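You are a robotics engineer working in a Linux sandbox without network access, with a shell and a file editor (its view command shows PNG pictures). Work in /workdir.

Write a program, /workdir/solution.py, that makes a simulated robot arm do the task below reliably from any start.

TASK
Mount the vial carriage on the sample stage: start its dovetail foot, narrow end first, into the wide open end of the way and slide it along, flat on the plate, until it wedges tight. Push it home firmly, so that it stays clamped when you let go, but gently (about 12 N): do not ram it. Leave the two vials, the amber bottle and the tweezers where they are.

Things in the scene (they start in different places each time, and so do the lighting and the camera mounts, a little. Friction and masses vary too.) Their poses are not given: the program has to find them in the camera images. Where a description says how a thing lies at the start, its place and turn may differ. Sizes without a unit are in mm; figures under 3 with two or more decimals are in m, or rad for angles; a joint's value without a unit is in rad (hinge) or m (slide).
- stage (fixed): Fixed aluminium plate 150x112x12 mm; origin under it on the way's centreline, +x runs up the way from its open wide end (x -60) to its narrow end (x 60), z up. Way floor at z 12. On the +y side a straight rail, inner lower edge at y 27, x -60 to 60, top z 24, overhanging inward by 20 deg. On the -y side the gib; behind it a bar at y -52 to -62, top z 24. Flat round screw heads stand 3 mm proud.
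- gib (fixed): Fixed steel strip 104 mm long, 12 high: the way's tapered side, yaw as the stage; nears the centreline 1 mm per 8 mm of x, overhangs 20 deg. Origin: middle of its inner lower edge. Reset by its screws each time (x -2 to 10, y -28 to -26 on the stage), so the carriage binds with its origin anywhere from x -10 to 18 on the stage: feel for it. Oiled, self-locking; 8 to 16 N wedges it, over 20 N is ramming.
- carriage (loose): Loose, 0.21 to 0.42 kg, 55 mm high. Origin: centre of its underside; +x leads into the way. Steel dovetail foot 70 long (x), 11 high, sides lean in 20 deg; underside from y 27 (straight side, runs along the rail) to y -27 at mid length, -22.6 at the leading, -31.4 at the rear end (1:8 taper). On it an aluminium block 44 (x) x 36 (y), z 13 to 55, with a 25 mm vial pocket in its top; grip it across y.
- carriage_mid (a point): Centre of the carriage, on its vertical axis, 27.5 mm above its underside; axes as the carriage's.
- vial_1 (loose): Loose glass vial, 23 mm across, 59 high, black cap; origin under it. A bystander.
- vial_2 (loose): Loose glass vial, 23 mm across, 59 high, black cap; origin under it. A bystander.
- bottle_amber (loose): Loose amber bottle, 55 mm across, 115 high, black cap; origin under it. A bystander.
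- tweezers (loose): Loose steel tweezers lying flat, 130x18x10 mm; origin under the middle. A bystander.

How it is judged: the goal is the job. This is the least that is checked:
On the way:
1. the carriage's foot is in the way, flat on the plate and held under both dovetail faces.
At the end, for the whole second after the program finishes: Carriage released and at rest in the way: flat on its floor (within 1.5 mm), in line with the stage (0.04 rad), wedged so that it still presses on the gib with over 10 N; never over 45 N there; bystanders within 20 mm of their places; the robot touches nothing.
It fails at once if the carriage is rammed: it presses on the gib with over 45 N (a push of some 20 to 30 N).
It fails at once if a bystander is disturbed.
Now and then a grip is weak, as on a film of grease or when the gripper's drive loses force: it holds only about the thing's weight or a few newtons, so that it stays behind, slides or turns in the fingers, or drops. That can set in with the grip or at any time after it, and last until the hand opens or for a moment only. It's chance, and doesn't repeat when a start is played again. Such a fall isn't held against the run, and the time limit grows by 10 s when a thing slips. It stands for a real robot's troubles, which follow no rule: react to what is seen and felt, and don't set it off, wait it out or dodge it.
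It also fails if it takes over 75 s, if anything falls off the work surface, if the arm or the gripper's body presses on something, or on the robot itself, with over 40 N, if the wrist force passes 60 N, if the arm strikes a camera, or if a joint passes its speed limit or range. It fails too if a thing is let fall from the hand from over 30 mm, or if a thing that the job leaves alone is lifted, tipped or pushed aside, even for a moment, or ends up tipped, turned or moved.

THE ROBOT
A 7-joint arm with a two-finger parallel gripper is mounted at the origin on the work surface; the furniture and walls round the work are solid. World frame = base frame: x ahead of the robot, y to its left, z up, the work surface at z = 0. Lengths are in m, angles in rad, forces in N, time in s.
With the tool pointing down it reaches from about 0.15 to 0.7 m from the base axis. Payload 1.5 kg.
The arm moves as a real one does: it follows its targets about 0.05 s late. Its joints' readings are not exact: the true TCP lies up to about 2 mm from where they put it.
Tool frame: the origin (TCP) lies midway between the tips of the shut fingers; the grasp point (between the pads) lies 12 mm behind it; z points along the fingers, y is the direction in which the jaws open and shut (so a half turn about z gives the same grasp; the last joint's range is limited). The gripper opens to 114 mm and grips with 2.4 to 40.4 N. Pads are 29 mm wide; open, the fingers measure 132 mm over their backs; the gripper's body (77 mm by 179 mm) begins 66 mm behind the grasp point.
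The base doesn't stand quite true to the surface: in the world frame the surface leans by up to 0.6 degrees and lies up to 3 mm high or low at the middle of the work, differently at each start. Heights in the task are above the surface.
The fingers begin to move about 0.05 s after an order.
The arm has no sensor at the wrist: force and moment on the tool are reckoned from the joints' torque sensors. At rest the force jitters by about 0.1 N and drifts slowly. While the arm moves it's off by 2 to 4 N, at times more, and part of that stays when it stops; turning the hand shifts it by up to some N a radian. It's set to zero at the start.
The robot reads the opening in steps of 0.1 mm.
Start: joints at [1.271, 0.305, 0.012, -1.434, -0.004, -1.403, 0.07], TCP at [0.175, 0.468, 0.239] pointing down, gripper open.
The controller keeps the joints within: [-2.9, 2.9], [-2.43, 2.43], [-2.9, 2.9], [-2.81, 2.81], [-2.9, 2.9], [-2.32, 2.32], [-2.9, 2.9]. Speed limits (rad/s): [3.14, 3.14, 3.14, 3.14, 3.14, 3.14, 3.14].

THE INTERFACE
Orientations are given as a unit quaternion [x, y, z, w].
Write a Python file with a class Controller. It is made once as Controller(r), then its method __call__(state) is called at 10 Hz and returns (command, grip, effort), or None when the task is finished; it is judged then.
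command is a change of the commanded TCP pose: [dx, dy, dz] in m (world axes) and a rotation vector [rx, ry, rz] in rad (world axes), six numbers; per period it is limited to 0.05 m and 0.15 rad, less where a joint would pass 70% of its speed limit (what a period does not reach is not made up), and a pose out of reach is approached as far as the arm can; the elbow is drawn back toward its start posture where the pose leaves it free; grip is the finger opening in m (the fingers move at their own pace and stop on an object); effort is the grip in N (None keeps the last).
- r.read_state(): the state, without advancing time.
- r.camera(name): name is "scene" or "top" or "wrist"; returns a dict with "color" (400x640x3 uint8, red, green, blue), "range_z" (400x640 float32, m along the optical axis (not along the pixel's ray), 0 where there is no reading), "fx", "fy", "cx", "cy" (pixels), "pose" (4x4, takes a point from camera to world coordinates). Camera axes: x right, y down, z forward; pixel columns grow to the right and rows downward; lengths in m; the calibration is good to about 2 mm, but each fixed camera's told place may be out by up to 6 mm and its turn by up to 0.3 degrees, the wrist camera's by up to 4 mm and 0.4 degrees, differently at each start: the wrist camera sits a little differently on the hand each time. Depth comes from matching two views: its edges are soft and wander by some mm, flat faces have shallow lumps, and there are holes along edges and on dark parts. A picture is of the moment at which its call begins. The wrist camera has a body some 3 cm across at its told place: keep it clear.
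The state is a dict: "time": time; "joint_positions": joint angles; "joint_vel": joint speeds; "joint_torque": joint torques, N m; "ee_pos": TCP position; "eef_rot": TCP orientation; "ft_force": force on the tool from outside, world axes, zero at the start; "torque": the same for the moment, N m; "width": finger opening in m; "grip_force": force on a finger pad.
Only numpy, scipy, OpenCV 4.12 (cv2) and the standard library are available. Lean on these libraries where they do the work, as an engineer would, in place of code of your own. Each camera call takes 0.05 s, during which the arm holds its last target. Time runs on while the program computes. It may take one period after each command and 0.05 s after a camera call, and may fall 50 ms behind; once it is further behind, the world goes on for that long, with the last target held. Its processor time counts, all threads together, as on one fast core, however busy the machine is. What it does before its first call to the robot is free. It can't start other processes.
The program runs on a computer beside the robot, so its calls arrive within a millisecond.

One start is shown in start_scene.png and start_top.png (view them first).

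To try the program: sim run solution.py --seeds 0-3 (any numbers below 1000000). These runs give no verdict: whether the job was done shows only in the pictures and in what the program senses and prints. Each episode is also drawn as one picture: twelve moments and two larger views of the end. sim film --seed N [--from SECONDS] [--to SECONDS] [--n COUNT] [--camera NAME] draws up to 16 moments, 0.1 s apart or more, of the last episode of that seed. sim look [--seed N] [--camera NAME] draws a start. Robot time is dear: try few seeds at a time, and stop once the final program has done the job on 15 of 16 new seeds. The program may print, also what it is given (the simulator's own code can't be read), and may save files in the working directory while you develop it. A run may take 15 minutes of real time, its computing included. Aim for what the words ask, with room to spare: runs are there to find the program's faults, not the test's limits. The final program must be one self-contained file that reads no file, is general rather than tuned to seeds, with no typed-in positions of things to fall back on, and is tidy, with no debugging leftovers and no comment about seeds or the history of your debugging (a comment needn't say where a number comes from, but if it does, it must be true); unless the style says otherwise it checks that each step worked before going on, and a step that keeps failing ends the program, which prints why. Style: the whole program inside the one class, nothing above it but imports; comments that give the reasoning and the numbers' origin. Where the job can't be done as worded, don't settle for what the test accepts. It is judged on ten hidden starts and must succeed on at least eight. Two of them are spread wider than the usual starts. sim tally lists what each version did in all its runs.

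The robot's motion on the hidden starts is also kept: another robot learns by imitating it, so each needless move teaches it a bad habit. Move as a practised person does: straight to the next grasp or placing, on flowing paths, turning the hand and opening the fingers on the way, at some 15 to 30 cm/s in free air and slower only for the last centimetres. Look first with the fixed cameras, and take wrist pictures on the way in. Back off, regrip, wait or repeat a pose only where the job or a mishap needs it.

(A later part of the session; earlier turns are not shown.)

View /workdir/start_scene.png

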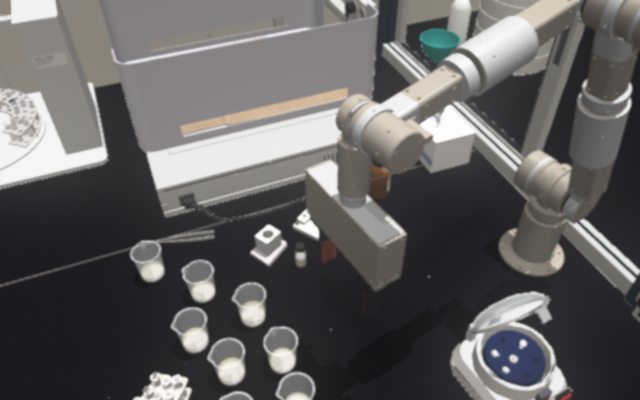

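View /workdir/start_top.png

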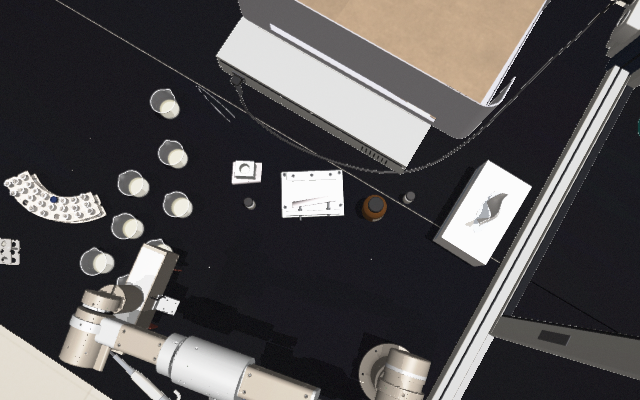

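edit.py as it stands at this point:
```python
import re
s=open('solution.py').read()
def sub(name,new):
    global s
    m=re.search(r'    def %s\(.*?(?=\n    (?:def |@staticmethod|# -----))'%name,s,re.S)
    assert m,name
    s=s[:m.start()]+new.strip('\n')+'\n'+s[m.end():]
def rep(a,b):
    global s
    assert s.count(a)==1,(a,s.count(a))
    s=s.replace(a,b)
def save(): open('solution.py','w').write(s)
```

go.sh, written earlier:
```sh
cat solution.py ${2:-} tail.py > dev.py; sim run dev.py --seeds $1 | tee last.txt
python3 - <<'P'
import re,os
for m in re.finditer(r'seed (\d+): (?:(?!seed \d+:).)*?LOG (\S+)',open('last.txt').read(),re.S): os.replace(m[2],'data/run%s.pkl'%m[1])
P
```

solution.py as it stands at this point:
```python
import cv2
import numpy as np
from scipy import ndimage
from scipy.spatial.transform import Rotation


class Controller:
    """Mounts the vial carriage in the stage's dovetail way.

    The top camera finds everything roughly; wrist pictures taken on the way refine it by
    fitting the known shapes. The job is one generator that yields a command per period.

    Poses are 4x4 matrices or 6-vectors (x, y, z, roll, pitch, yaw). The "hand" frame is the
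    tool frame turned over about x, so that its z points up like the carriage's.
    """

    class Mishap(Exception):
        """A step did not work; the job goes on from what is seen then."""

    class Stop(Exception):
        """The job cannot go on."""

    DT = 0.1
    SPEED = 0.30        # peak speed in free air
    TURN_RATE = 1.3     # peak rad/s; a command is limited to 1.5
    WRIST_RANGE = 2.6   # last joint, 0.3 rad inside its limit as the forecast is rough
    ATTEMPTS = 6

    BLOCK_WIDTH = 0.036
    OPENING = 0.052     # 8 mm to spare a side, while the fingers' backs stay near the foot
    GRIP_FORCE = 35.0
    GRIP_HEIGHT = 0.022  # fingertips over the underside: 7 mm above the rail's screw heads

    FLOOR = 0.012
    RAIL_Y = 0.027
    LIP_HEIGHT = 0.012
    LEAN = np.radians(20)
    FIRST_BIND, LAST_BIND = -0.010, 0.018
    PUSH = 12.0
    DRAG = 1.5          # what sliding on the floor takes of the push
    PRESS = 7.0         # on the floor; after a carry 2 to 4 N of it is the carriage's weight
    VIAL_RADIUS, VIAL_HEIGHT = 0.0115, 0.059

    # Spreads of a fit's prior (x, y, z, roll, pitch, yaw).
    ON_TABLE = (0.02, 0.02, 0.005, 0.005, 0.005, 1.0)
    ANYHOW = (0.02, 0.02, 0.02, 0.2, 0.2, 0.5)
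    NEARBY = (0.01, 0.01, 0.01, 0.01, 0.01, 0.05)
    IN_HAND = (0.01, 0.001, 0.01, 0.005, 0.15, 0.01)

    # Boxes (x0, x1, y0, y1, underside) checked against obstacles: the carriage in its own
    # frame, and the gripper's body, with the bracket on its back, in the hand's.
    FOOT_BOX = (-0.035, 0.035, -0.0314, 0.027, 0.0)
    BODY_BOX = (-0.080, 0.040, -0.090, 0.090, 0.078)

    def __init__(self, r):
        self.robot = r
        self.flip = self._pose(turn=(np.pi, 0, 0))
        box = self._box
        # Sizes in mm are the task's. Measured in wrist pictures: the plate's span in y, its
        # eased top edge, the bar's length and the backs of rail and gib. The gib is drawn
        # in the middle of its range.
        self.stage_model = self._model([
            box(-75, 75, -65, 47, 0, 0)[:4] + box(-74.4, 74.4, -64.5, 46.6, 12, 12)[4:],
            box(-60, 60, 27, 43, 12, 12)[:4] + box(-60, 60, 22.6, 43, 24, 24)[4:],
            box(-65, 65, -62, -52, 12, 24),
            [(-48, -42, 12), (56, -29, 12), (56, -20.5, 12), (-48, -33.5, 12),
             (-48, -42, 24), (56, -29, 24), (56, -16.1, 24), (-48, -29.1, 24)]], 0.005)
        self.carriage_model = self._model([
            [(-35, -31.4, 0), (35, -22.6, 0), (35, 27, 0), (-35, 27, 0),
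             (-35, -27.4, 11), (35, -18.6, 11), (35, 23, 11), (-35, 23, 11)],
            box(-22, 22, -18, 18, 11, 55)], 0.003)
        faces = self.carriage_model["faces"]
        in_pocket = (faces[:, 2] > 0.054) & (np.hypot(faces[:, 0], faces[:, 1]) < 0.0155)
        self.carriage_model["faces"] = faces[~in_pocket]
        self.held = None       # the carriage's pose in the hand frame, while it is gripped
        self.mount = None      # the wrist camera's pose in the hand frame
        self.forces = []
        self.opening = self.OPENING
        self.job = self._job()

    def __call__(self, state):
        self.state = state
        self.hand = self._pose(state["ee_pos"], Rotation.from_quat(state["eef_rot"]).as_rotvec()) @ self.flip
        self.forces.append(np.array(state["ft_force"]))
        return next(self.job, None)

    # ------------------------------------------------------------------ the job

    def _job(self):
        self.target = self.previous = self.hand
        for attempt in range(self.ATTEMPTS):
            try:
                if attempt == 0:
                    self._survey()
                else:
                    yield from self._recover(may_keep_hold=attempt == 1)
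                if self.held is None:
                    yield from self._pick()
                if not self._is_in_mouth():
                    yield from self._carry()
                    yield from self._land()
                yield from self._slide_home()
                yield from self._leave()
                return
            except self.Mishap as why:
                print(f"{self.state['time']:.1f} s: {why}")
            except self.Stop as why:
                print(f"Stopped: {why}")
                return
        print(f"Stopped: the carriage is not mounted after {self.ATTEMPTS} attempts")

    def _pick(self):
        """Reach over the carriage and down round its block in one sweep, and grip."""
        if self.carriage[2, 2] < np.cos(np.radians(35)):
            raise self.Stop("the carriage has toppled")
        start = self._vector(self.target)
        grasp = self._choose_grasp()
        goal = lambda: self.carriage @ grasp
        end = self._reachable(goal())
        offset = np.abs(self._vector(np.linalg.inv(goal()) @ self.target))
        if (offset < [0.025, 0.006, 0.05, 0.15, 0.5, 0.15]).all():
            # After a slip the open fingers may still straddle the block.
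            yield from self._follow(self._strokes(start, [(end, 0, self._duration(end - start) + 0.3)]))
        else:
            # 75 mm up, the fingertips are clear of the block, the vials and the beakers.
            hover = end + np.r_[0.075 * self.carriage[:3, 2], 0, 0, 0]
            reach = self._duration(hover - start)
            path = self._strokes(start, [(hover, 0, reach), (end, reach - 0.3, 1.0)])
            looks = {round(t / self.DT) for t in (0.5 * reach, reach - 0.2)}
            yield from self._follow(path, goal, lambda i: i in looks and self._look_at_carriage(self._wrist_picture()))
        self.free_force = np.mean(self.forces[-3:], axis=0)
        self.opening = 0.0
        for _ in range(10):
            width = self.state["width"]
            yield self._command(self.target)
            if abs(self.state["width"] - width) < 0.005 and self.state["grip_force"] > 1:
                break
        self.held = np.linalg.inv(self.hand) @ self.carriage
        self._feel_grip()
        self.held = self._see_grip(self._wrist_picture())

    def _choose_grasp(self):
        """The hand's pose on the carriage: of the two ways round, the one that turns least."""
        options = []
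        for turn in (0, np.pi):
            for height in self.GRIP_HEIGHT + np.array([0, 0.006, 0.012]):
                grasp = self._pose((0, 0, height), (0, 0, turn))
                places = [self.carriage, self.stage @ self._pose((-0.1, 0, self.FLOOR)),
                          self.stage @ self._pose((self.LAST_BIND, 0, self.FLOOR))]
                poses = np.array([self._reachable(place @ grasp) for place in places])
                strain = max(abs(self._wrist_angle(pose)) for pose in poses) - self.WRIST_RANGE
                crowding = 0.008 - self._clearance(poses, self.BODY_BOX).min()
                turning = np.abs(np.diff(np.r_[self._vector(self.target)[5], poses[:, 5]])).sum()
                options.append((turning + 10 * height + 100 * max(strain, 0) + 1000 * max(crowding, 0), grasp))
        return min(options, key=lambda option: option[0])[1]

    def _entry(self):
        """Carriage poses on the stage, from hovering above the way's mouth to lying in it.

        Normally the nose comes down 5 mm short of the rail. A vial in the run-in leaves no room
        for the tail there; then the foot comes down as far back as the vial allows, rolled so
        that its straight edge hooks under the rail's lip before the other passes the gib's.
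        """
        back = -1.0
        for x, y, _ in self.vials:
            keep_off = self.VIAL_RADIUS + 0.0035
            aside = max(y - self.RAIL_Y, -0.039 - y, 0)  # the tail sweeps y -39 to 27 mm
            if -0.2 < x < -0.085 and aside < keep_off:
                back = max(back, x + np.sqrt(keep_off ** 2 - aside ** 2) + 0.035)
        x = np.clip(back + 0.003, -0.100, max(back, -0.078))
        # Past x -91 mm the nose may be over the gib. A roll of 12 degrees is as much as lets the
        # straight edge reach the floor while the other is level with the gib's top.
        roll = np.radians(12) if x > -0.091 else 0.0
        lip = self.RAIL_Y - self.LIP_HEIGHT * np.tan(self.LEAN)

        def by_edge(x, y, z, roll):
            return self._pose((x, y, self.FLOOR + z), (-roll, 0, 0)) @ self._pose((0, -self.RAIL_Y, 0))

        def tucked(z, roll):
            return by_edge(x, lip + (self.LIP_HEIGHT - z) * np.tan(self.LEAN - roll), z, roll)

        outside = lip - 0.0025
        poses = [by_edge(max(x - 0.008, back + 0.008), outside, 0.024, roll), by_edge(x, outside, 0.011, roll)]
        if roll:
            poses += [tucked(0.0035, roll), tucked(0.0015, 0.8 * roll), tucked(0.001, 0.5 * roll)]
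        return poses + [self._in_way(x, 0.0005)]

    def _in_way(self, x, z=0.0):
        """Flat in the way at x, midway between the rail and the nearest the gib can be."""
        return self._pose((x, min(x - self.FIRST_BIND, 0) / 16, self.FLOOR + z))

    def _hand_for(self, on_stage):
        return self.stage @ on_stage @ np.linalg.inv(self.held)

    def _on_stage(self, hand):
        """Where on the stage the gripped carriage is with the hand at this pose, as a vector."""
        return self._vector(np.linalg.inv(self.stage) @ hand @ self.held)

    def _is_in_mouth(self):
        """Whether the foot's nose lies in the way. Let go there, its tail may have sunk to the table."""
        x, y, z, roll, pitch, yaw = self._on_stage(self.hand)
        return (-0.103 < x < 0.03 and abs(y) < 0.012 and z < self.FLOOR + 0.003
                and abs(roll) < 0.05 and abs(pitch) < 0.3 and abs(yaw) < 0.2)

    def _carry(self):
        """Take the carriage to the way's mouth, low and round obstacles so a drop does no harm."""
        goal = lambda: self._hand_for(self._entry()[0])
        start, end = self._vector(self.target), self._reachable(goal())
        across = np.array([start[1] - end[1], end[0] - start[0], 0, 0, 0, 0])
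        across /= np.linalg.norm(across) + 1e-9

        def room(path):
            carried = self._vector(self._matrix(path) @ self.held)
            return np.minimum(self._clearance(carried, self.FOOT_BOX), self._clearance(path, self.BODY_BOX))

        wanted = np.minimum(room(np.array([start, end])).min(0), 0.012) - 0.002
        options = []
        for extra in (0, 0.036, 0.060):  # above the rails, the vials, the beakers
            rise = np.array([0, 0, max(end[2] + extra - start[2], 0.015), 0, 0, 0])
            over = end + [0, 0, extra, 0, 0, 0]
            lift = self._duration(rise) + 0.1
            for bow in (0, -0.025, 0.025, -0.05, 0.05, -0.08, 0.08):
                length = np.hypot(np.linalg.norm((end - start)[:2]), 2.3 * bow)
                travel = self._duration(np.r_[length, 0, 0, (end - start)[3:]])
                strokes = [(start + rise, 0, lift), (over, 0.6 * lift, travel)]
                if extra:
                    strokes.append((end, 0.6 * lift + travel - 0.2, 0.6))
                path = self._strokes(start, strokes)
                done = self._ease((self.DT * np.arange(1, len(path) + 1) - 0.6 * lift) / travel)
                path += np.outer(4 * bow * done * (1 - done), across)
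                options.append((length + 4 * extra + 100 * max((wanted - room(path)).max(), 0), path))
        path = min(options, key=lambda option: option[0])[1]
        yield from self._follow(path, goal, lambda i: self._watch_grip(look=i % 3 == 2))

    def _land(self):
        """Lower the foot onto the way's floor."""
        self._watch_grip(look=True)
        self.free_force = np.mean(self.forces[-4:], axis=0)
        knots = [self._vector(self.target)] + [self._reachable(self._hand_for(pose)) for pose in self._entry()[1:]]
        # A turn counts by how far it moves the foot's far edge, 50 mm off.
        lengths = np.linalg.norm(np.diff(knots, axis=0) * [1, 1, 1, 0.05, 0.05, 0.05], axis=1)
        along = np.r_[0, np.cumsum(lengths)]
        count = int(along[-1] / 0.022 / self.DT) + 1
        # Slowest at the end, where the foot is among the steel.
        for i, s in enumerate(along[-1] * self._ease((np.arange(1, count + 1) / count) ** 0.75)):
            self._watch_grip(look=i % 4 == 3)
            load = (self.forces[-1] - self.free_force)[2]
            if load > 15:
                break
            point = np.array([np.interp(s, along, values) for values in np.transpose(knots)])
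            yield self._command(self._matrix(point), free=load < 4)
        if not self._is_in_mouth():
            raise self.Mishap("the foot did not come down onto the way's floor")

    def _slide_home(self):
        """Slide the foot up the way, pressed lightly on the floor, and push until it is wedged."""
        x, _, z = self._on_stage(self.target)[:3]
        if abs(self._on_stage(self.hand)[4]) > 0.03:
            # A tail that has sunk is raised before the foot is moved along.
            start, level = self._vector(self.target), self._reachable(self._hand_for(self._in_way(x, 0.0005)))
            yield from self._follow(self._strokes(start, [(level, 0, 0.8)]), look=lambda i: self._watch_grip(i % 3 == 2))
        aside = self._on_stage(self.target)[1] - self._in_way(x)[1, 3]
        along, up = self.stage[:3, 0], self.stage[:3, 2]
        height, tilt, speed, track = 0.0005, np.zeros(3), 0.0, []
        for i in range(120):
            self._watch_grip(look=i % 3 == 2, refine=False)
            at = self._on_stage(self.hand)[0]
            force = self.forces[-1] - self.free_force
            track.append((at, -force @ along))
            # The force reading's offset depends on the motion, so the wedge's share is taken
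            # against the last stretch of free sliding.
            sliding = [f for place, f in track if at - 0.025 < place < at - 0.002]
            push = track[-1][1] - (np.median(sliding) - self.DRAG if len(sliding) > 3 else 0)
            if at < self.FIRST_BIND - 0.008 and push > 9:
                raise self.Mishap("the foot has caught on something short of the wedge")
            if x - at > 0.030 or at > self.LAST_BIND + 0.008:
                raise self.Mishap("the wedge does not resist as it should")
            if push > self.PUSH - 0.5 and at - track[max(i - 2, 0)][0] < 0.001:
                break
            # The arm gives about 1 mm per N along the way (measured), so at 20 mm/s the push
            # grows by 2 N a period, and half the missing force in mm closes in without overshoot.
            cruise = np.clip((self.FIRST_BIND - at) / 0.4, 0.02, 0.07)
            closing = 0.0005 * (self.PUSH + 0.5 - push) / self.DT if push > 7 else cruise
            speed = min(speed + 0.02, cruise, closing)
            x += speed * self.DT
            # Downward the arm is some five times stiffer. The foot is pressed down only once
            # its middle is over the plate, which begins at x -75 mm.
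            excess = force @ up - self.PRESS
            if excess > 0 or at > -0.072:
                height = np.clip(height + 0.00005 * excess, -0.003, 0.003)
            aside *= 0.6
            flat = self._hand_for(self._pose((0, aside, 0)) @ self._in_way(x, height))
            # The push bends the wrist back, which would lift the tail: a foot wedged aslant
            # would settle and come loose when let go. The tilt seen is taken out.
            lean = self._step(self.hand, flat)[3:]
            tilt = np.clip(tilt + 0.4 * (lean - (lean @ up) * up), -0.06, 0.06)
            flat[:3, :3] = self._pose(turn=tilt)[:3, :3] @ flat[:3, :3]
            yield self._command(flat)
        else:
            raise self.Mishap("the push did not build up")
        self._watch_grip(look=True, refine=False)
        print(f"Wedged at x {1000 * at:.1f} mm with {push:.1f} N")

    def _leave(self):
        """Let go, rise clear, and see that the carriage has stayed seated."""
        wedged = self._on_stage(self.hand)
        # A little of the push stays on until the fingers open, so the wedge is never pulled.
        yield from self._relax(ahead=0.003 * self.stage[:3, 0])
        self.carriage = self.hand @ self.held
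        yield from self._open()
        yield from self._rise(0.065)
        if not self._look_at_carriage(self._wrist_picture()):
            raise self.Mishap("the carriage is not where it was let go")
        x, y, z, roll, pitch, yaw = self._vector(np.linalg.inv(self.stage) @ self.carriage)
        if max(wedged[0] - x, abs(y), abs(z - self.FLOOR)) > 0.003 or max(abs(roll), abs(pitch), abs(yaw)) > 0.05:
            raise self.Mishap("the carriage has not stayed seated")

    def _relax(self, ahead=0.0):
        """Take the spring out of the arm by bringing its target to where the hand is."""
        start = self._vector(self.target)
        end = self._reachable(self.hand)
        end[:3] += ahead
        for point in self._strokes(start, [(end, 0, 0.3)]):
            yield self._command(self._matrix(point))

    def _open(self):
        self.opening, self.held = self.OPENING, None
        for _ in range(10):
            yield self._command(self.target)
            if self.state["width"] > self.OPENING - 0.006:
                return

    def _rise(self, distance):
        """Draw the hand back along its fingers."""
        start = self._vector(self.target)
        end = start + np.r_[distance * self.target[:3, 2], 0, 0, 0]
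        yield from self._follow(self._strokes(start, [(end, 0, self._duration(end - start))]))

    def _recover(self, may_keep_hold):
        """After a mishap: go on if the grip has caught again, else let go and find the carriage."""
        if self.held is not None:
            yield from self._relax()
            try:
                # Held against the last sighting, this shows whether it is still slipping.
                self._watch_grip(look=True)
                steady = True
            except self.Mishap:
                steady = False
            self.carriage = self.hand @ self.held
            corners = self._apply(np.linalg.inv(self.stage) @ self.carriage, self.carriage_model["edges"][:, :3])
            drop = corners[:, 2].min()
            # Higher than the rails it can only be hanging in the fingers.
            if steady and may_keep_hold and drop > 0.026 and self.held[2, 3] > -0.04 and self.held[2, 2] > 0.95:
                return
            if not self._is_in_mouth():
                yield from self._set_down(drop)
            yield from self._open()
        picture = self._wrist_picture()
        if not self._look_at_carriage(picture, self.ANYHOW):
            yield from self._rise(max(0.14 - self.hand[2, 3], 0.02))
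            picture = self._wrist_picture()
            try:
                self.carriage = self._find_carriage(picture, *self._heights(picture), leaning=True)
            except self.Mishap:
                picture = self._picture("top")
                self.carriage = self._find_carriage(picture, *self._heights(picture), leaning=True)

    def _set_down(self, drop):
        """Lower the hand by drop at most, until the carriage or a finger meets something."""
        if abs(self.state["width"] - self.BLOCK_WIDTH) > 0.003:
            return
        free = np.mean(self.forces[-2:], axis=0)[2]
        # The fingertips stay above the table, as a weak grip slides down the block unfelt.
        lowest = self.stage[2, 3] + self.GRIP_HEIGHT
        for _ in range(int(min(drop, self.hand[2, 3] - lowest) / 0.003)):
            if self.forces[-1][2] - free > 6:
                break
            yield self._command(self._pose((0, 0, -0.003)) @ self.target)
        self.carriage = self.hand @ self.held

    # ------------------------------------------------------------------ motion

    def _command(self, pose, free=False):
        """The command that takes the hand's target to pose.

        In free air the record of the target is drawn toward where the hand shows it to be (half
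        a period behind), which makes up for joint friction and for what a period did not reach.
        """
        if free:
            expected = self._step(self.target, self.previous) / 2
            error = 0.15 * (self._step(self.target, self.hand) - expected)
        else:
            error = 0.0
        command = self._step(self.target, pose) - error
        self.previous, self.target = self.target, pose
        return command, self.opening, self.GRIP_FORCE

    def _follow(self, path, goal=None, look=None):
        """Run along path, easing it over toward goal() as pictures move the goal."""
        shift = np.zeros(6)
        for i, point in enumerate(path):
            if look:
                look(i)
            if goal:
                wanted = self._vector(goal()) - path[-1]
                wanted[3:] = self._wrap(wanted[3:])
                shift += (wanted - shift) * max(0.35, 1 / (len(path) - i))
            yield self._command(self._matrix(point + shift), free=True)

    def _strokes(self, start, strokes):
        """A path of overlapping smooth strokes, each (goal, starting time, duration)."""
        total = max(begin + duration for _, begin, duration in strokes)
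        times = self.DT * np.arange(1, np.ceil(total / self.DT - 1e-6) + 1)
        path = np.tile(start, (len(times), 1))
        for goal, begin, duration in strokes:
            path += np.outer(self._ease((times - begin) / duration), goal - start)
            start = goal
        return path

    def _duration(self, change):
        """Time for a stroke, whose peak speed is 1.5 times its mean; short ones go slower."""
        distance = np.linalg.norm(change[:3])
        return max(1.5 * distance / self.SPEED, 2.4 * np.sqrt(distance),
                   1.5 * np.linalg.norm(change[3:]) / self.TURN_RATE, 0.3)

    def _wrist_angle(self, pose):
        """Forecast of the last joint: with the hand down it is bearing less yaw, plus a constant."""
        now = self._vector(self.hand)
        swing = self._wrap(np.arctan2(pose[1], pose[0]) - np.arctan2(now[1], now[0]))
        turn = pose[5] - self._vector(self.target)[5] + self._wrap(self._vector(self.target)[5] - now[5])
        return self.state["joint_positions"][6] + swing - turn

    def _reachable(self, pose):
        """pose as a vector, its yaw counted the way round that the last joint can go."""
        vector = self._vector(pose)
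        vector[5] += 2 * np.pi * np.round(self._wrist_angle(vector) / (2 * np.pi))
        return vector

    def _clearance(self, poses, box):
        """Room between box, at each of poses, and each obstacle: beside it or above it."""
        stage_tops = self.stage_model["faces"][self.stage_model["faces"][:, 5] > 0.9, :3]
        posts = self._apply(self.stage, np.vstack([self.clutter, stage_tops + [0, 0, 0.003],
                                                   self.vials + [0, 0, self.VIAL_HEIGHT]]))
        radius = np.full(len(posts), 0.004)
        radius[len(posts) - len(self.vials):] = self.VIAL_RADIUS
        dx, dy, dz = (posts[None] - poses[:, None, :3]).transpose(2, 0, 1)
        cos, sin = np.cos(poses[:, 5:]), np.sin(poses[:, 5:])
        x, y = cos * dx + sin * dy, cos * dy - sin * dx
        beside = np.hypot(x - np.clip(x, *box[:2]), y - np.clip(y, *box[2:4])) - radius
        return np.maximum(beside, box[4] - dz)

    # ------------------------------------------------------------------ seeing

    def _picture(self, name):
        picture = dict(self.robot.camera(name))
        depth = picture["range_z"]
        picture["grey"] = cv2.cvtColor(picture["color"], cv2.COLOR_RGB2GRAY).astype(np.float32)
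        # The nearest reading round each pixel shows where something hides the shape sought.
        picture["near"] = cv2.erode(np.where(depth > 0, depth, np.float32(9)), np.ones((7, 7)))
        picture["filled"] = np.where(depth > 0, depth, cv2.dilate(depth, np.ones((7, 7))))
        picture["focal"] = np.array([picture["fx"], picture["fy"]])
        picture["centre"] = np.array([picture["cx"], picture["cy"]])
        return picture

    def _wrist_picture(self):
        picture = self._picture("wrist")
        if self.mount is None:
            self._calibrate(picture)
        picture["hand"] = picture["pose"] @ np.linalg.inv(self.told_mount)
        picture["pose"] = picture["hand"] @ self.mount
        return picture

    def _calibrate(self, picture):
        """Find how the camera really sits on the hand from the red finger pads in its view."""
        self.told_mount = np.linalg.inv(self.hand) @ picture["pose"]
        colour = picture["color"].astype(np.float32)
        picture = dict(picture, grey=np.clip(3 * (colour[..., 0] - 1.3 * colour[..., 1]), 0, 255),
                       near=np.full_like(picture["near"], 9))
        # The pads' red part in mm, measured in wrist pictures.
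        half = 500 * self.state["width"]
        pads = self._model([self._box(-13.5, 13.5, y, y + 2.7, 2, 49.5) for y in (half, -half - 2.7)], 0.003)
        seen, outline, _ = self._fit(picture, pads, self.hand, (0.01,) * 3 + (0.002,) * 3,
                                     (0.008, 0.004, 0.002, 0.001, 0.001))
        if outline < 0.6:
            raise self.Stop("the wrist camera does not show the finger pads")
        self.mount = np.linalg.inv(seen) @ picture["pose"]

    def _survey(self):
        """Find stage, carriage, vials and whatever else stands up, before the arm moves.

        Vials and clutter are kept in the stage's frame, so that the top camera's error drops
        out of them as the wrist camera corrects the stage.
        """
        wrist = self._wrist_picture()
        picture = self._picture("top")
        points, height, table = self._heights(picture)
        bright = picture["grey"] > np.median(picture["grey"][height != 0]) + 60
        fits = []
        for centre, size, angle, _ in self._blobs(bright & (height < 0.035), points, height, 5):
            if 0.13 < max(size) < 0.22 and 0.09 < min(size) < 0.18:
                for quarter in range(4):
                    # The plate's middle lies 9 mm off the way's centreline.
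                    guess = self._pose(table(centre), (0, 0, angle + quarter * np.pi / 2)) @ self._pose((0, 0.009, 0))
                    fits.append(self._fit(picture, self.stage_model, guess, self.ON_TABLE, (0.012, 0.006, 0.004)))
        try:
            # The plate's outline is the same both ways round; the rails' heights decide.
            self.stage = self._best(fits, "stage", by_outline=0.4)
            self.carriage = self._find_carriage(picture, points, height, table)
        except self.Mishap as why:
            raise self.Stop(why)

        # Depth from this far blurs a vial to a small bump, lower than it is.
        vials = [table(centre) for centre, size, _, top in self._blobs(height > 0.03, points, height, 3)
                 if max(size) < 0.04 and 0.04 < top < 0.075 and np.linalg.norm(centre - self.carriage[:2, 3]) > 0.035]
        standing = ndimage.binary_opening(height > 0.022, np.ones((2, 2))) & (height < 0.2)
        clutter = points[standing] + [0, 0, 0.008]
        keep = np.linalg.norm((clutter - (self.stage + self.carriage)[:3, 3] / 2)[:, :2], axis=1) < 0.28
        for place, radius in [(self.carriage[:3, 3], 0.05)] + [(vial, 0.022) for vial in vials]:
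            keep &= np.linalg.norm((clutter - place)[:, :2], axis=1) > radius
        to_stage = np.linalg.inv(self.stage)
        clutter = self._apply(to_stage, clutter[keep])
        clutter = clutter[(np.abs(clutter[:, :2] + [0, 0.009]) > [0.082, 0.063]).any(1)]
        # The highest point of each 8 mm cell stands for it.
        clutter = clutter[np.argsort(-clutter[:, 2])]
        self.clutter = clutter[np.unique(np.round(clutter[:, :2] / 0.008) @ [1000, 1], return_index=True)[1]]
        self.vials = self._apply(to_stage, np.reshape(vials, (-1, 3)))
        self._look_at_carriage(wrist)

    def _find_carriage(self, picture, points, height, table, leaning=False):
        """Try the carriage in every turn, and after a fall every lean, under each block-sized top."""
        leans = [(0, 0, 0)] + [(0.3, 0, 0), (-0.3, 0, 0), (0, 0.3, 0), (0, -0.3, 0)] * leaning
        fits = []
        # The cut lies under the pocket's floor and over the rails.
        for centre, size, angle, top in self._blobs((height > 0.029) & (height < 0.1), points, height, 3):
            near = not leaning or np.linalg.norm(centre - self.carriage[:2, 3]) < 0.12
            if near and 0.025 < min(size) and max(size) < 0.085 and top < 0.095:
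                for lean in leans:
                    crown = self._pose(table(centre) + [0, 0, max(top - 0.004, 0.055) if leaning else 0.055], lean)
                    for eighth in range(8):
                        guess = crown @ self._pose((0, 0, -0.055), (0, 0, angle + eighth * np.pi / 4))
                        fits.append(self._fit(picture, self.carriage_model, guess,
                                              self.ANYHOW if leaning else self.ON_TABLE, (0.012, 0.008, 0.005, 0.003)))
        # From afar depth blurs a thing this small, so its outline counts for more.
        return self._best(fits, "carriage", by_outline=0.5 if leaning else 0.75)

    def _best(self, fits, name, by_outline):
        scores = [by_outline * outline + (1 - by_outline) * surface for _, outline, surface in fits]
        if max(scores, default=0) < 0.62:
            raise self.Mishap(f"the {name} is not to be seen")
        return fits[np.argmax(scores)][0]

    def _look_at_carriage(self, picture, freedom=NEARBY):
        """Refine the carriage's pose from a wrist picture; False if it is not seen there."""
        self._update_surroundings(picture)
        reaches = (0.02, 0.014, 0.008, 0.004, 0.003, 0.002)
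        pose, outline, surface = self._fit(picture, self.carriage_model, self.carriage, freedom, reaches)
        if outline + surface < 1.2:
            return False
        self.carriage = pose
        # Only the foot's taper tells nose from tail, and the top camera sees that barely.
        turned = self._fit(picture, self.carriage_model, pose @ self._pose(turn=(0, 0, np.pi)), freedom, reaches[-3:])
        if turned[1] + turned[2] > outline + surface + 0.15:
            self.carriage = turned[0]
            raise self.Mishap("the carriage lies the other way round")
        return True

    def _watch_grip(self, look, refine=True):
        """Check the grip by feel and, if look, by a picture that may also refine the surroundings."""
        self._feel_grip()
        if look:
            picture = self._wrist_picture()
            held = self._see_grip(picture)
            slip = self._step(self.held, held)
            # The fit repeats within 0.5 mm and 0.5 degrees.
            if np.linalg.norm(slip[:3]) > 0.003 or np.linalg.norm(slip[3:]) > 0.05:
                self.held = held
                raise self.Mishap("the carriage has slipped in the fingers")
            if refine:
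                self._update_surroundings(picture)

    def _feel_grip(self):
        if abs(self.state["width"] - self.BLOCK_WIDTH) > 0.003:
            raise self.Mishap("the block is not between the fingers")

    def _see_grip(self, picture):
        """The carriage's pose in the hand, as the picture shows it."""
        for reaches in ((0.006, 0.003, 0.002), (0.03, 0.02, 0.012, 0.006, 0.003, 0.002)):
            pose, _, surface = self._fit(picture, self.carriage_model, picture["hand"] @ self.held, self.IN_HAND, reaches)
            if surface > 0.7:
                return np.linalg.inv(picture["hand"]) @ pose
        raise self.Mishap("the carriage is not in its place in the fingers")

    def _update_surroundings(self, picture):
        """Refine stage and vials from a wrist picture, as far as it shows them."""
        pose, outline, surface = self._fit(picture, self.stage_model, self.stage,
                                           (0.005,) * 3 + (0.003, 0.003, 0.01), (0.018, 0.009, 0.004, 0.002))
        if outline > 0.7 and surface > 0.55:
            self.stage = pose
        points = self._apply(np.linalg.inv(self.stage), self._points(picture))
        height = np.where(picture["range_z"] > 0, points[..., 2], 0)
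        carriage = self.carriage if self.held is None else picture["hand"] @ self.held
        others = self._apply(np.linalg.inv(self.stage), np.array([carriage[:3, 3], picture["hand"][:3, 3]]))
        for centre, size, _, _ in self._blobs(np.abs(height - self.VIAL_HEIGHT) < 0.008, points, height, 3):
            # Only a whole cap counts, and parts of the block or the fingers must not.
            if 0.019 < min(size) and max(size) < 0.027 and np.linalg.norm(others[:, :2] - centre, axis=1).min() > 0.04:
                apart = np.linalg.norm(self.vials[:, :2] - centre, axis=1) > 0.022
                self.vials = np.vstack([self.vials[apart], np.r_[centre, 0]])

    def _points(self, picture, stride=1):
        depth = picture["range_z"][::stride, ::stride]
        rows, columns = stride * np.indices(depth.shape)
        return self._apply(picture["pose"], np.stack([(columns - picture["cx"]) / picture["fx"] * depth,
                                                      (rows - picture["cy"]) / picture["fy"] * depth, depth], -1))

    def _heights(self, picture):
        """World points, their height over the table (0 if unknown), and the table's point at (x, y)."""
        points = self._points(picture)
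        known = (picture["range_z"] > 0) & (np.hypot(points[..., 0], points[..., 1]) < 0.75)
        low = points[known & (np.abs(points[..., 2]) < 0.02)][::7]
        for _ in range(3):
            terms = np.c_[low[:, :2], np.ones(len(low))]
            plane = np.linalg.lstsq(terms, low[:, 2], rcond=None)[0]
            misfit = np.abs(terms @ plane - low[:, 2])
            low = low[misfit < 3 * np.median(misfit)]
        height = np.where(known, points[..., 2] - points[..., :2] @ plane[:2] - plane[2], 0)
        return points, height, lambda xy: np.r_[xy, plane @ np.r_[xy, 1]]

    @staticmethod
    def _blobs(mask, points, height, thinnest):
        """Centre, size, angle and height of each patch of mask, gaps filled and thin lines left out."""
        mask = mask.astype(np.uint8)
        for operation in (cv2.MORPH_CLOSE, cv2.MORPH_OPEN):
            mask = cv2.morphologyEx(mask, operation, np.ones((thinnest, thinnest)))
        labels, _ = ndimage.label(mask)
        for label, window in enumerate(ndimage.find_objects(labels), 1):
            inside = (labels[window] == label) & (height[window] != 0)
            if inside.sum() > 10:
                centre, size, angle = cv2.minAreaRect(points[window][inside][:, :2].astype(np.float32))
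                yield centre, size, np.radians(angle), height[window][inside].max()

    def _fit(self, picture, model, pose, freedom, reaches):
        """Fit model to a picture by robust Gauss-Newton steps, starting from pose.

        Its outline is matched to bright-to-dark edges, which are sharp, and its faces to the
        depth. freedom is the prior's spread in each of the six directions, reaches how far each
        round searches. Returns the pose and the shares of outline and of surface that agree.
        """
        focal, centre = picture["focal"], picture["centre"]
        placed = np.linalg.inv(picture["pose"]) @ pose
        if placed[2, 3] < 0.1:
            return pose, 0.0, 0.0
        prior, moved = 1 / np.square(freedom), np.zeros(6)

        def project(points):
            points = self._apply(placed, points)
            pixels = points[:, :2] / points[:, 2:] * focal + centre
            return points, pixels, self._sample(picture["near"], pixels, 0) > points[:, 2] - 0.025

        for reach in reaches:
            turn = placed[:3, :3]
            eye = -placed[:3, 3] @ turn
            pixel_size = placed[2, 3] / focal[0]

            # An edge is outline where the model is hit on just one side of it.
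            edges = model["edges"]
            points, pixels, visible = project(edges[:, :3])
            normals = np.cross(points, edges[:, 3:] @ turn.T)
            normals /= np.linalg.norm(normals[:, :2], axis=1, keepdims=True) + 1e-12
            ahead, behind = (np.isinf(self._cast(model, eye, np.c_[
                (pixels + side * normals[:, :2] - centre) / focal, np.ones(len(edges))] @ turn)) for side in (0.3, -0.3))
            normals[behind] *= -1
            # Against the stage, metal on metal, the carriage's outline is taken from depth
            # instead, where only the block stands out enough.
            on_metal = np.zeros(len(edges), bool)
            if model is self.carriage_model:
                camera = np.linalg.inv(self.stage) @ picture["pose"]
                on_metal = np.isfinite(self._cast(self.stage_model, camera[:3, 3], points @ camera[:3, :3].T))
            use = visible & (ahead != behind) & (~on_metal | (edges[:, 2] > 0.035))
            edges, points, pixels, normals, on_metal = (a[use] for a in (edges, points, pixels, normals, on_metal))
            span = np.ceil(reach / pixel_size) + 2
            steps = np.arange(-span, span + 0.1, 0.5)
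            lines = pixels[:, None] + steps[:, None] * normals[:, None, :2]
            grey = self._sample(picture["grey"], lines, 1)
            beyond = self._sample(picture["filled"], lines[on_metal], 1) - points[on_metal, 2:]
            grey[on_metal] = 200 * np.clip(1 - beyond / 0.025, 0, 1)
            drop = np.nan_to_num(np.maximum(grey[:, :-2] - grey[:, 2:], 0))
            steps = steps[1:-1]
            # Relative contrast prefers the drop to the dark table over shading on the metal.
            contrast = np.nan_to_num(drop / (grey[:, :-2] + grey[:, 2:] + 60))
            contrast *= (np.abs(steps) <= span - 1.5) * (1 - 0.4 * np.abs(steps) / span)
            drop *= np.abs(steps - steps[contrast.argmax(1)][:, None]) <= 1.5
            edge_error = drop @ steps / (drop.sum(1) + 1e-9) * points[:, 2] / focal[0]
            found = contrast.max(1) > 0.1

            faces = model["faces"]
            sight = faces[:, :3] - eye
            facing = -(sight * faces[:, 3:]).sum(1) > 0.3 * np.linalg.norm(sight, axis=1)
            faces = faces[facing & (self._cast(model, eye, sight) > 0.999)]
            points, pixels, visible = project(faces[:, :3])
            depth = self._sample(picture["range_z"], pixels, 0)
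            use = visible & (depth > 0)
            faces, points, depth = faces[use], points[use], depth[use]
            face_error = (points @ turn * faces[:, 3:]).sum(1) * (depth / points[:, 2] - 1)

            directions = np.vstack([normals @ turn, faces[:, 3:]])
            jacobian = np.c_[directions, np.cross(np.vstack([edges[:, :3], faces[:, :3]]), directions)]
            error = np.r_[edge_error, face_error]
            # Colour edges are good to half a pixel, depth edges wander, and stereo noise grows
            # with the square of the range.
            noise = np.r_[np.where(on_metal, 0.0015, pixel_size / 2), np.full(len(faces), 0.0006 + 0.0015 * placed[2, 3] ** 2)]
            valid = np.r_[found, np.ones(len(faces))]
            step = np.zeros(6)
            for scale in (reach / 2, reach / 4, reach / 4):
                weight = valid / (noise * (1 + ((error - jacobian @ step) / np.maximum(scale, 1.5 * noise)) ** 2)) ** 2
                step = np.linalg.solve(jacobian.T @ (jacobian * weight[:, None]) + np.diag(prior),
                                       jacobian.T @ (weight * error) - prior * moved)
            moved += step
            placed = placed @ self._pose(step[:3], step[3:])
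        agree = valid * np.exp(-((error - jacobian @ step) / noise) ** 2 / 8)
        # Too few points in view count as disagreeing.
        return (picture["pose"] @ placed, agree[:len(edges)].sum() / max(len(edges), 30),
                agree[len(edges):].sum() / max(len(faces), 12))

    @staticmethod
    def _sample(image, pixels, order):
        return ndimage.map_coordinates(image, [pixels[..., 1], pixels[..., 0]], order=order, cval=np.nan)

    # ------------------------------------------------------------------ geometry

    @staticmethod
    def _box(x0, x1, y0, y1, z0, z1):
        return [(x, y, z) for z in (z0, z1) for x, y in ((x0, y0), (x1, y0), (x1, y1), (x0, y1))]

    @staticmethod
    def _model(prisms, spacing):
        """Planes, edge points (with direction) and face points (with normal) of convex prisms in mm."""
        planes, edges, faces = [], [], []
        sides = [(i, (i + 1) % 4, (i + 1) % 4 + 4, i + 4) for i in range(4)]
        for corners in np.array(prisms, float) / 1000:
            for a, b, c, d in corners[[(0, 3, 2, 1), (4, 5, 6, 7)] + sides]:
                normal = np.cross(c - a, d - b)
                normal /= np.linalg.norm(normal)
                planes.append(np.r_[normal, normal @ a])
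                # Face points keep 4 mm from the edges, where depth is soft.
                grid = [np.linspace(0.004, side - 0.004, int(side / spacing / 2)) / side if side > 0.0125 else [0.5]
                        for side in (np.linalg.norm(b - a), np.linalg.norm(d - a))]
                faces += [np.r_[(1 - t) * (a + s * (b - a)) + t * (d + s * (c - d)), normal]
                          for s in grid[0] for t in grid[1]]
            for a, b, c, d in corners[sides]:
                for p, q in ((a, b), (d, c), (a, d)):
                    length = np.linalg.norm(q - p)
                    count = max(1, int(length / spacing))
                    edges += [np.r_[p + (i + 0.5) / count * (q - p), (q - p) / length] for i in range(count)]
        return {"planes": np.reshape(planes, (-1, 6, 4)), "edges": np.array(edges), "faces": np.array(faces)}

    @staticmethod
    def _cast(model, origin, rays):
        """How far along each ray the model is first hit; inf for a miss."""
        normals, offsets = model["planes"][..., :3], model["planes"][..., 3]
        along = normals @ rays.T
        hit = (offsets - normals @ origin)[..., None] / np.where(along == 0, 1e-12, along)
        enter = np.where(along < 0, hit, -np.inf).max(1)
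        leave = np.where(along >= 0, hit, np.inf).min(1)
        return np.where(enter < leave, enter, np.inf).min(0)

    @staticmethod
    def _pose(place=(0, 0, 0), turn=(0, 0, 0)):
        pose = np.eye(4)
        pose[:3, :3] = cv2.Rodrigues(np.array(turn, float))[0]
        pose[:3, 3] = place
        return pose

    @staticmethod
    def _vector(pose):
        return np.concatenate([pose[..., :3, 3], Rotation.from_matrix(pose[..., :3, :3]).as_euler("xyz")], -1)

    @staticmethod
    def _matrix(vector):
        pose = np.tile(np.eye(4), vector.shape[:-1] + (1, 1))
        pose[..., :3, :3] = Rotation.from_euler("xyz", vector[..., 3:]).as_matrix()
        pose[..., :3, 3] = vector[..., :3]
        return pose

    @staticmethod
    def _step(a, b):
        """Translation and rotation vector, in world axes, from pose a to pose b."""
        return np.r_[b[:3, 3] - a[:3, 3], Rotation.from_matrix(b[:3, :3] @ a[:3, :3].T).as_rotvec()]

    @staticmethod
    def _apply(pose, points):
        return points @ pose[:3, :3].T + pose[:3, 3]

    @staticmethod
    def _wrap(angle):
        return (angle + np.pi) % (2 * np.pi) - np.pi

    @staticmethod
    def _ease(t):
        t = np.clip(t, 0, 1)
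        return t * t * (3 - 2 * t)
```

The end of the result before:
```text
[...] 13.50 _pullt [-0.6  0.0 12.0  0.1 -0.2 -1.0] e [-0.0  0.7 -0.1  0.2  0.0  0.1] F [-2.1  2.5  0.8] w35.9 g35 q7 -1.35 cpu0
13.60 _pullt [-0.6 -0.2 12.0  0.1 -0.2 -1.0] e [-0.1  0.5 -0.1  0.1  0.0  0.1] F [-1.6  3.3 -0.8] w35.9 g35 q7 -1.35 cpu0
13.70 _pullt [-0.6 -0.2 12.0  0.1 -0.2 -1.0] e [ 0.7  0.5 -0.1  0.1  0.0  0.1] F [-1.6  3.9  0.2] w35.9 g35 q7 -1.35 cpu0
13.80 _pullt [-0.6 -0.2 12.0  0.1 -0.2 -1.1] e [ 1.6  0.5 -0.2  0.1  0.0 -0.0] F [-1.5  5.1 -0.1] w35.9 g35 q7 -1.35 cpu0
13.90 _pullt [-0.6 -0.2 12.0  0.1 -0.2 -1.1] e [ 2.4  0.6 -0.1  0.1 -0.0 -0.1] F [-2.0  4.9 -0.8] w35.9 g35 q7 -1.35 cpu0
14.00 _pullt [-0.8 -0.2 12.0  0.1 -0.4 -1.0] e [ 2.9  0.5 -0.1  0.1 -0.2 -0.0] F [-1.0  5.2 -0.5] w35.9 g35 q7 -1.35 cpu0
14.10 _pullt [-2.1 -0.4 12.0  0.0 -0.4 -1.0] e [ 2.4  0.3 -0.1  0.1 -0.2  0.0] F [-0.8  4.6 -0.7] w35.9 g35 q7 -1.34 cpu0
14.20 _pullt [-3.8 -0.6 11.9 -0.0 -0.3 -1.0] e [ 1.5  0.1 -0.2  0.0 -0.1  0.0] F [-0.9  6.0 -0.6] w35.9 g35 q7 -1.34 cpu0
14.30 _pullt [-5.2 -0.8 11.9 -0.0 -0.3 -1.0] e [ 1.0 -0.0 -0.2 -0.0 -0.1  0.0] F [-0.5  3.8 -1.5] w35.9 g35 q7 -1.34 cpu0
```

```bash
cd /workdir; cp solution.py v_grip.py; cat > e3.py <<'E'
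from edit import *
rep('''                if self.held is None:
                    yield from self._pick()
                if not self._is_in_mouth():
                    yield from self._carry()
                    yield from self._land()
                yield from self._slide_home()
                yield from self._leave()
''','''                # With its middle past x -35 mm there is room on the plate to push from behind.
                if not self._is_in_way(beyond=-0.035):
                    if self.held is None:
                        yield from self._pick()
                    if not self._is_in_way():
                        yield from self._carry()
                        yield from self._land()
                    yield from self._slide_in()
                yield from self._get_behind()
                yield from self._push_home()
                yield from self._leave()
''')
rep('''        self.forces.append(np.array(state["ft_force"]))
''','''        self.forces.append(np.array(state["ft_force"]))
        if self.held is not None:
            self.carriage = self.hand @ self.held
''')
sub('_on_stage','''
    def _on_stage(self, pose):
        return self._vector(np.linalg.inv(self.stage) @ pose)
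''')
sub('_is_in_mouth','''
    def _is_in_way(self, beyond=-0.103):
        """Whether the foot lies in the way, at least its nose. Let go there, its tail may have sunk."""
        x, y, z, roll, pitch, yaw = self._on_stage(self.carriage)
        return (beyond < x < 0.035 and abs(y) < 0.012 and z < self.FLOOR + 0.004
                and abs(roll) < 0.12 and abs(pitch) < 0.3 and abs(yaw) < 0.25)
''')
rep("        if not self._is_in_mouth():\n            raise","        if not self._is_in_way():\n            raise")
rep("            if not self._is_in_mouth():\n                yield from self._set","            if not self._is_in_way():\n                yield from self._set")
sub('_slide_home','''
    def _slide_in(self):
        """Slide the foot along the floor to just short of where it can bind, and let go."""
        x, y, _, roll, pitch, _ = self._on_stage(self.target @ self.held)
        if max(abs(roll), abs(pitch)) > 0.04:
            # A tail that has sunk is raised before the foot is moved along.
            start, level = self._vector(self.target), self._reachable(self._hand_for(self._in_way(x, 0.0005)))
            yield from self._follow(self._strokes(start, [(level, 0, 0.8)]), look=lambda i: self._watch_grip(i % 3 == 2))
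            y = self._in_way(x)[1, 3]
        aside, height = y - self._in_way(x)[1, 3], 0.0
        end = self.FIRST_BIND - 0.008
        count = int(1.5 * (end - x) / 0.09 / self.DT) + 2
        for i, x in enumerate(x + (end - x) * self._ease(np.arange(1, count + 1) / count)):
            self._watch_grip(look=i % 4 == 3, refine=False)
            along, _, up = (self.forces[-1] - self.free_force) @ self.stage[:3, :3]
            if along < -11:
                raise self.Mishap("the foot has caught on something short of the wedge")
            # The foot is pressed down only once its middle nears the plate, which begins at x -75 mm.
            if up > self.PRESS or x > -0.080:
                height = self._yield_height(height, up - self.PRESS)
            aside *= 0.6
            if i == count - 1:
                self.opening = self.OPENING
            yield self._command(self._hand_for(self._pose((0, aside, 0)) @ self._in_way(x, height)))
        yield from self._open()

    def _yield_height(self, height, excess):
        """Next offset in height, given the excess force upward. The arm takes about 5 N a mm that way."""
        return np.clip(height + 0.00008 * excess, -0.003, 0.003)

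    def _get_behind(self):
        """Bring the shut fingertips behind the block.

        The last push is not made in the grip: the pads would hold the foot a few tenths of a
        degree aslant, and wedged like that it settles and comes loose when let go. Pushed from
        behind it seats itself. The hand leans back so that the tips touch, low on the block.
        """
        x, y = self._on_stage(self.carriage)[:2]
        way_round = 0 if self.hand[:3, 0] @ self.stage[:3, 0] > 0 else np.pi
        end = self._reachable(self.stage @ self._pose((x - self.TOUCH - 0.006, y / 2, self.FLOOR + self.GRIP_HEIGHT),
                                                      (0, -np.radians(5), 0)) @ self._pose(turn=(0, 0, way_round)))
        start = self._vector(self.target)
        if start[2] - end[2] < 0.035:
            path = self._strokes(start, [(end, 0, self._duration(end - start) + 0.1)])
        else:
            hover = np.r_[end[:2], start[2], end[3:]]
            across = self._duration(hover - start)
            path = self._strokes(start, [(hover, 0, across), (end, across - 0.1, self._duration(end - hover) + 0.2)])

        def shut_when_clear(_):
            if self._on_stage(self.target)[0] < x - self.TOUCH + 0.003:
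                self.opening = 0.006

        yield from self._follow(path, look=shut_when_clear)
        for _ in range(10):
            if self.state["width"] < 0.030:
                return
            yield self._command(self.target)
        raise self.Mishap("the fingers did not shut behind the block")

    def _push_home(self):
        """Push the carriage up the way until the wedge takes the full push."""
        start, along, up = self.target, self.stage[:3, 0], self.stage[:3, 2]
        travel, height, track = 0.0, 0.0, []
        for i in range(80):
            at = self._on_stage(self.hand)[0] + self.TOUCH
            track.append((at, -self.forces[-1] @ along, self.forces[-1] @ up))
            # The force reading's offset depends on the motion, so the wedge's share is taken
            # against the last stretch of moving forward freely.
            free = [sample for sample in track[1:] if at - 0.020 < sample[0] < at - 0.001] or track[:2]
            _, push, lift = np.array(track[-1]) - np.median(free, axis=0)
            if push > self.PUSH - 1 and at - track[max(i - 2, 0)][0] < 0.001:
                break
            if at > self.LAST_BIND + 0.008 or travel - (at - track[0][0]) > 0.026:
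                raise self.Mishap("the wedge does not resist as it should")
            # The arm gives about 1 mm per N along the way (measured), so at 25 mm/s the push grows
            # by 2.5 N a period, and half the missing force in mm closes in without overshoot.
            travel += min(0.025 * self.DT, 0.0005 * (self.PUSH - push))
            # Friction at the tips must bear down on the block, never lift it.
            if push > 4:
                height = self._yield_height(height, lift - 3)
            yield self._command(self._pose(travel * along + height * up) @ start)
        else:
            raise self.Mishap("the push did not build up")
        self.carriage = self.stage @ self._pose((at, 0, self.FLOOR))
        if at < self.FIRST_BIND - 0.006:
            raise self.Mishap("the carriage has stuck short of the wedge")
        print(f"Wedged at x {1000 * at:.1f} mm with {push:.1f} N")
''')
sub('_leave','''
    def _leave(self):
        """Ease off, rise clear, and see that the carriage has stayed seated."""
        wedged = self._on_stage(self.carriage)[0]
        yield from self._withdraw()
        if not self._look_at_carriage(self._wrist_picture()):
            raise self.Mishap("the carriage is not where it was left")
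        x, y, z, roll, pitch, yaw = self._on_stage(self.carriage)
        # The limits are what the picture can tell on metal against metal.
        if wedged - x > 0.005 or abs(y) > 0.003 or abs(z - self.FLOOR) > 0.002 or max(abs(roll), abs(pitch), abs(yaw)) > 0.05:
            raise self.Mishap("the carriage has not stayed seated")

    def _withdraw(self):
        """From pushing: back off the block and sweep up, opening the fingers to see past them."""
        start = self._vector(self.target)
        clear = self._reachable(self.hand) - np.r_[0.008 * self.stage[:3, 0], 0, 0, 0]
        path = self._strokes(start, [(clear, 0, 0.5), (clear + [0, 0, 0.065, 0, 0, 0], 0.35, 0.7)])
        for i, point in enumerate(path):
            if i == 4:
                self.opening = self.OPENING
            yield self._command(self._matrix(point))
''')
sub('_relax','''
    def _relax(self):
        """Take the spring out of the arm by bringing its target to where the hand is."""
        for point in self._strokes(self._vector(self.target), [(self._reachable(self.hand), 0, 0.2)]):
            yield self._command(self._matrix(point))
''')
sub('_open','''
    def _open(self):
        self.opening, self.held = self.OPENING, None
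        for _ in range(10):
            yield self._command(self.target)
            if self.state["width"] > self.BLOCK_WIDTH + 0.008:
                return
        raise self.Stop("the fingers do not open")
''')
rep('''            yield from self._open()
        picture =''','''            yield from self._open()
        elif self.opening < self.BLOCK_WIDTH:
            yield from self._withdraw()
        else:
            yield from self._relax()
        picture =''')
rep('''        self.carriage = self.hand @ self.held

    # ---''','''
    # ---''')
rep("    DRAG = 1.5          # what sliding on the floor takes of the push\n","    TOUCH = 0.0365      # TCP to the block's middle when pushing: half the block and half a finger\n")
rep("PRESS = 7.0 ","PRESS = 6.0 ")
rep('''        shift = np.zeros(6)
        for i, point in enumerate(path):
''','''        shift, free = np.zeros(6), self.forces[-1]
        for i, point in enumerate(path):
            # Twice what the reading's error and the carriage's weight come to.
            if np.linalg.norm(self.forces[-1] - free) > 16:
                raise self.Mishap("the hand has run into something")
''')
rep('''        if turned[1] + turned[2] > outline + surface + 0.15:''','''        if turned[1] > max(outline + 0.12, 0.85) and not self._is_in_way():''')
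rep('''        pose, outline, surface = self._fit(picture, self.carriage_model, self.carriage, freedom, reaches)''','''        pose, outline, surface = self._fit_carriage(picture, self.carriage, freedom, reaches)''')
rep("turned = self._fit(picture, self.carriage_model, pose @","turned = self._fit_carriage(picture, pose @")
rep('''self._fit(picture, self.carriage_model, picture["hand"] @''','''self._fit_carriage(picture, picture["hand"] @''')
rep('''                        fits.append(self._fit(picture, self.carriage_model, guess,
                                              self.ANYHOW if leaning else self.ON_TABLE, (0.012, 0.008, 0.005, 0.003)))
''','''                        # A short fall does not turn it end for end.
                        if not leaning or guess[:3, 0] @ self.carriage[:3, 0] > 0.2:
                            fits.append(self._fit_carriage(picture, guess, self.ANYHOW if leaning else self.ON_TABLE,
                                                           (0.012, 0.008, 0.005, 0.003)))
''')
rep('''    def _best(self''','''    def _fit_carriage(self, picture, pose, freedom, reaches):
        return self._fit(picture, self.carriage_model, pose, freedom, reaches, (self.stage_model, self.stage))

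    def _best(self''')
rep('''        pose, outline, surface = self._fit(picture, self.stage_model, self.stage,
                                           (0.005,) * 3 + (0.003, 0.003, 0.01), (0.018, 0.009, 0.004, 0.002))
''','''        carriage = self.carriage if self.held is None else picture["hand"] @ self.held
        pose, outline, surface = self._fit(picture, self.stage_model, self.stage, (0.005,) * 3 + (0.003, 0.003, 0.01),
                                           (0.018, 0.009, 0.004, 0.002), (self.carriage_model, carriage))
''')
rep('''        carriage = self.carriage if self.held is None else picture["hand"] @ self.held
        others''','''        others''')
rep("def _fit(self, picture, model, pose, freedom, reaches):","def _fit(self, picture, model, pose, freedom, reaches, other=None):")
rep('''round searches. Returns the pose and the shares of outline and of surface that agree.''','''round searches, other a (model, pose) that may hide it or lie behind it. Returns the pose
        and the shares of outline and of surface that agree.''')
rep('''            return points, pixels, self._sample(picture["near"], pixels, 0) > points[:, 2] - 0.025
''','''            hit = np.full(len(points), np.inf)
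            if other:
                camera = np.linalg.inv(other[1]) @ picture["pose"]
                hit = self._cast(other[0], camera[:3, 3], points @ camera[:3, :3].T)
            visible = (self._sample(picture["near"], pixels, 0) > points[:, 2] - 0.025) & (hit > 0.98)
            return points, pixels, visible, np.isfinite(hit)
''')
rep("points, pixels, visible = project(edges","points, pixels, visible, on_metal = project(edges")
rep("points, pixels, visible = project(faces","points, pixels, visible, _ = project(faces")
rep('''            # Against the stage, metal on metal, the carriage's outline is taken from depth
            # instead, where only the block stands out enough.
            on_metal = np.zeros(len(edges), bool)
            if model is self.carriage_model:
                camera = np.linalg.inv(self.stage) @ picture["pose"]
                on_metal = np.isfinite(self._cast(self.stage_model, camera[:3, 3], points @ camera[:3, :3].T))
''','''            # With metal behind it the outline is taken from depth instead of brightness, and
            # only the carriage's block stands out enough for that.
''')
save()
E
python3 e3.py
cat > pull.py <<'E'

_B0 = Controller
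class Controller(_B0):
    def _leave(s):
        yield from super()._leave()
        print('end', (s._vector(np.linalg.inv(s.stage)@s.carriage)*np.r_[[1e3]*3,[57.3]*3]).round(1), 't %.1f'%s.state['time'])
        yield from s._pulltest()
    def _pulltest(s):
        x=s._vector(np.linalg.inv(s.stage)@s.carriage)[0]
        w=0 if s.hand[:3,0]@s.stage[:3,0]>0 else np.pi
        end=s._reachable(s.stage@s._pose((x+.0365+.007,0,.034),(0,.087,0))@s._pose(turn=(0,0,w)))
        st=s._vector(s.target); h=np.r_[end[:2],st[2],end[3:]]; s.opening=.006
        yield from s._follow(s._strokes(st,[(h,0,.7),(end,.7,1.)]))
        a=s.stage[:3,0]; out=[]; X=[];F=[]
        for i in range(30):
            yield s._command(s._pose(-.001*a)@s.target)
            X.append((s.hand[:3,3]-s.stage[:3,3])@a-.0365-x);F.append(s.forces[-1]@a)
            if X[-1]<-.006: break
        f0=np.mean(F[2:6])
        print('back-push N/mm',' '.join("%.1f/%.1f"%(f-f0,d*1e3) for f,d in zip(F[4:],X[4:])))
E
cat v_grip.py pull.py tail.py > dev_g.py; sim run dev_g.py --seeds 1-3 | grep -v drawn; bash go.sh 1-3 pull.py
```

```text
seed 1: ran (16.3 s, 0.15 s of it while the program computed)
  peaks (forces smoothed over 0.04 s; joint_speed as a share of its limit): {'wrist_N': 13.11, 'joint_speed': 0.41}
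  printed:
    Wedged at x -1.4 mm with 11.7 N
    end [-1.3 -0.2 12.   0.3  0.1  0.3] t 11.8
    back-push N/mm 0.2/2.7 0.2/1.5 0.5/0.4 0.7/0.3 0.2/0.3 0.5/-0.7 1.1/-2.4 1.5/-3.9 -0.2/-5.3 2.5/-6.5
    LOG data/r_1799222534615488327.pkl
seed 2: ran (15.58 s, 0.13 s of it while the program computed)
  peaks (forces smoothed over 0.04 s; joint_speed as a share of its limit): {'wrist_N': 12.37, 'joint_speed': 0.39}
  printed:
    Wedged at x -1.9 mm with 11.8 N
    end [-2.3 -0.1 12.3  0.3  0.6 -1. ] t 11.1
    back-push N/mm 1.0/3.3 -0.1/1.9 0.3/0.8 -0.9/0.3 0.0/-0.3 0.3/-1.1 -0.7/-2.4 -0.2/-4.1 -0.0/-5.4 -0.1/-6.6
    LOG data/r_1799222540682501096.pkl
seed 3: ran (16.01 s, 0.21 s of it while the program computed)
  peaks (forces smoothed over 0.04 s; joint_speed as a share of its limit): {'wrist_N': 11.79, 'joint_speed': 0.41}
  printed:
    Wedged at x -0.4 mm with 11.8 N
    end [ 0.7 -0.4 12.1  0.2  0.6 -0.8] t 11.7
    back-push N/mm 0.1/3.2 -0.0/2.1 -0.4/1.0 -0.0/-0.2 1.4/-0.5 2.7/-0.5 0.4/-1.9 0.8/-5.5 -0.0/-6.5
    LOG data/r_1799222538068045816.pkl
3 run
seed 1: ran (17.3 s, 0.15 s of it while the program computed)
  peaks (forces smoothed over 0.04 s; joint_speed as a share of its limit): {'wrist_N': 13.22, 'joint_speed': 0.41}
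  printed:
    Wedged at x 2.8 mm with 11.1 N
    end [ 2.2  0.4 12.   0.2 -0.4 -0.2] t 12.7
    back-push N/mm -1.3/2.8 1.4/1.6 1.9/0.3 1.6/-0.7 -0.0/-0.6 0.8/-0.7 2.1/-0.7 3.1/-0.8 3.6/-0.8 5.5/-0.9 6.4/-1.0 1.9/-11.5
    LOG data/r_1799222560946771380.pkl
seed 2: ran (16.57 s, 0.12 s of it while the program computed)
  peaks (forces smoothed over 0.04 s; joint_speed as a share of its limit): {'wrist_N': 11.67, 'joint_speed': 0.39}
  printed:
    Wedged at x 1.0 mm with 11.7 N
    end [ 0.9 -0.2 11.9  0.1 -0.1 -1. ] t 11.8
    back-push N/mm 0.0/3.8 0.2/2.4 0.2/1.1 0.7/-0.0 0.7/-0.7 0.4/-0.7 0.9/-0.7 1.7/-0.8 3.9/-0.8 4.0/-0.9 6.0/-0.9 8.1/-1.0 0.9/-11.4
    LOG data/r_1799222563994369630.pkl
seed 3: stopped at 14.68 s: the force at the wrist passed 60 N (14.68 s, 0.26 s of it while the program computed)
  peaks (forces smoothed over 0.04 s; joint_speed as a share of its limit): {'wrist_N': 66.9, 'joint_speed': 1.0}
  printed:
    Wedged at x 1.0 mm with 11.4 N
    12.3 s: the carriage is not where it was left
seed 1 drawn, picture: /workdir/pics/film_53_1.png
seed 2 drawn, picture: /workdir/pics/film_53_2.png
seed 3 drawn, picture: /workdir/pics/film_53_3.png
3 run
```

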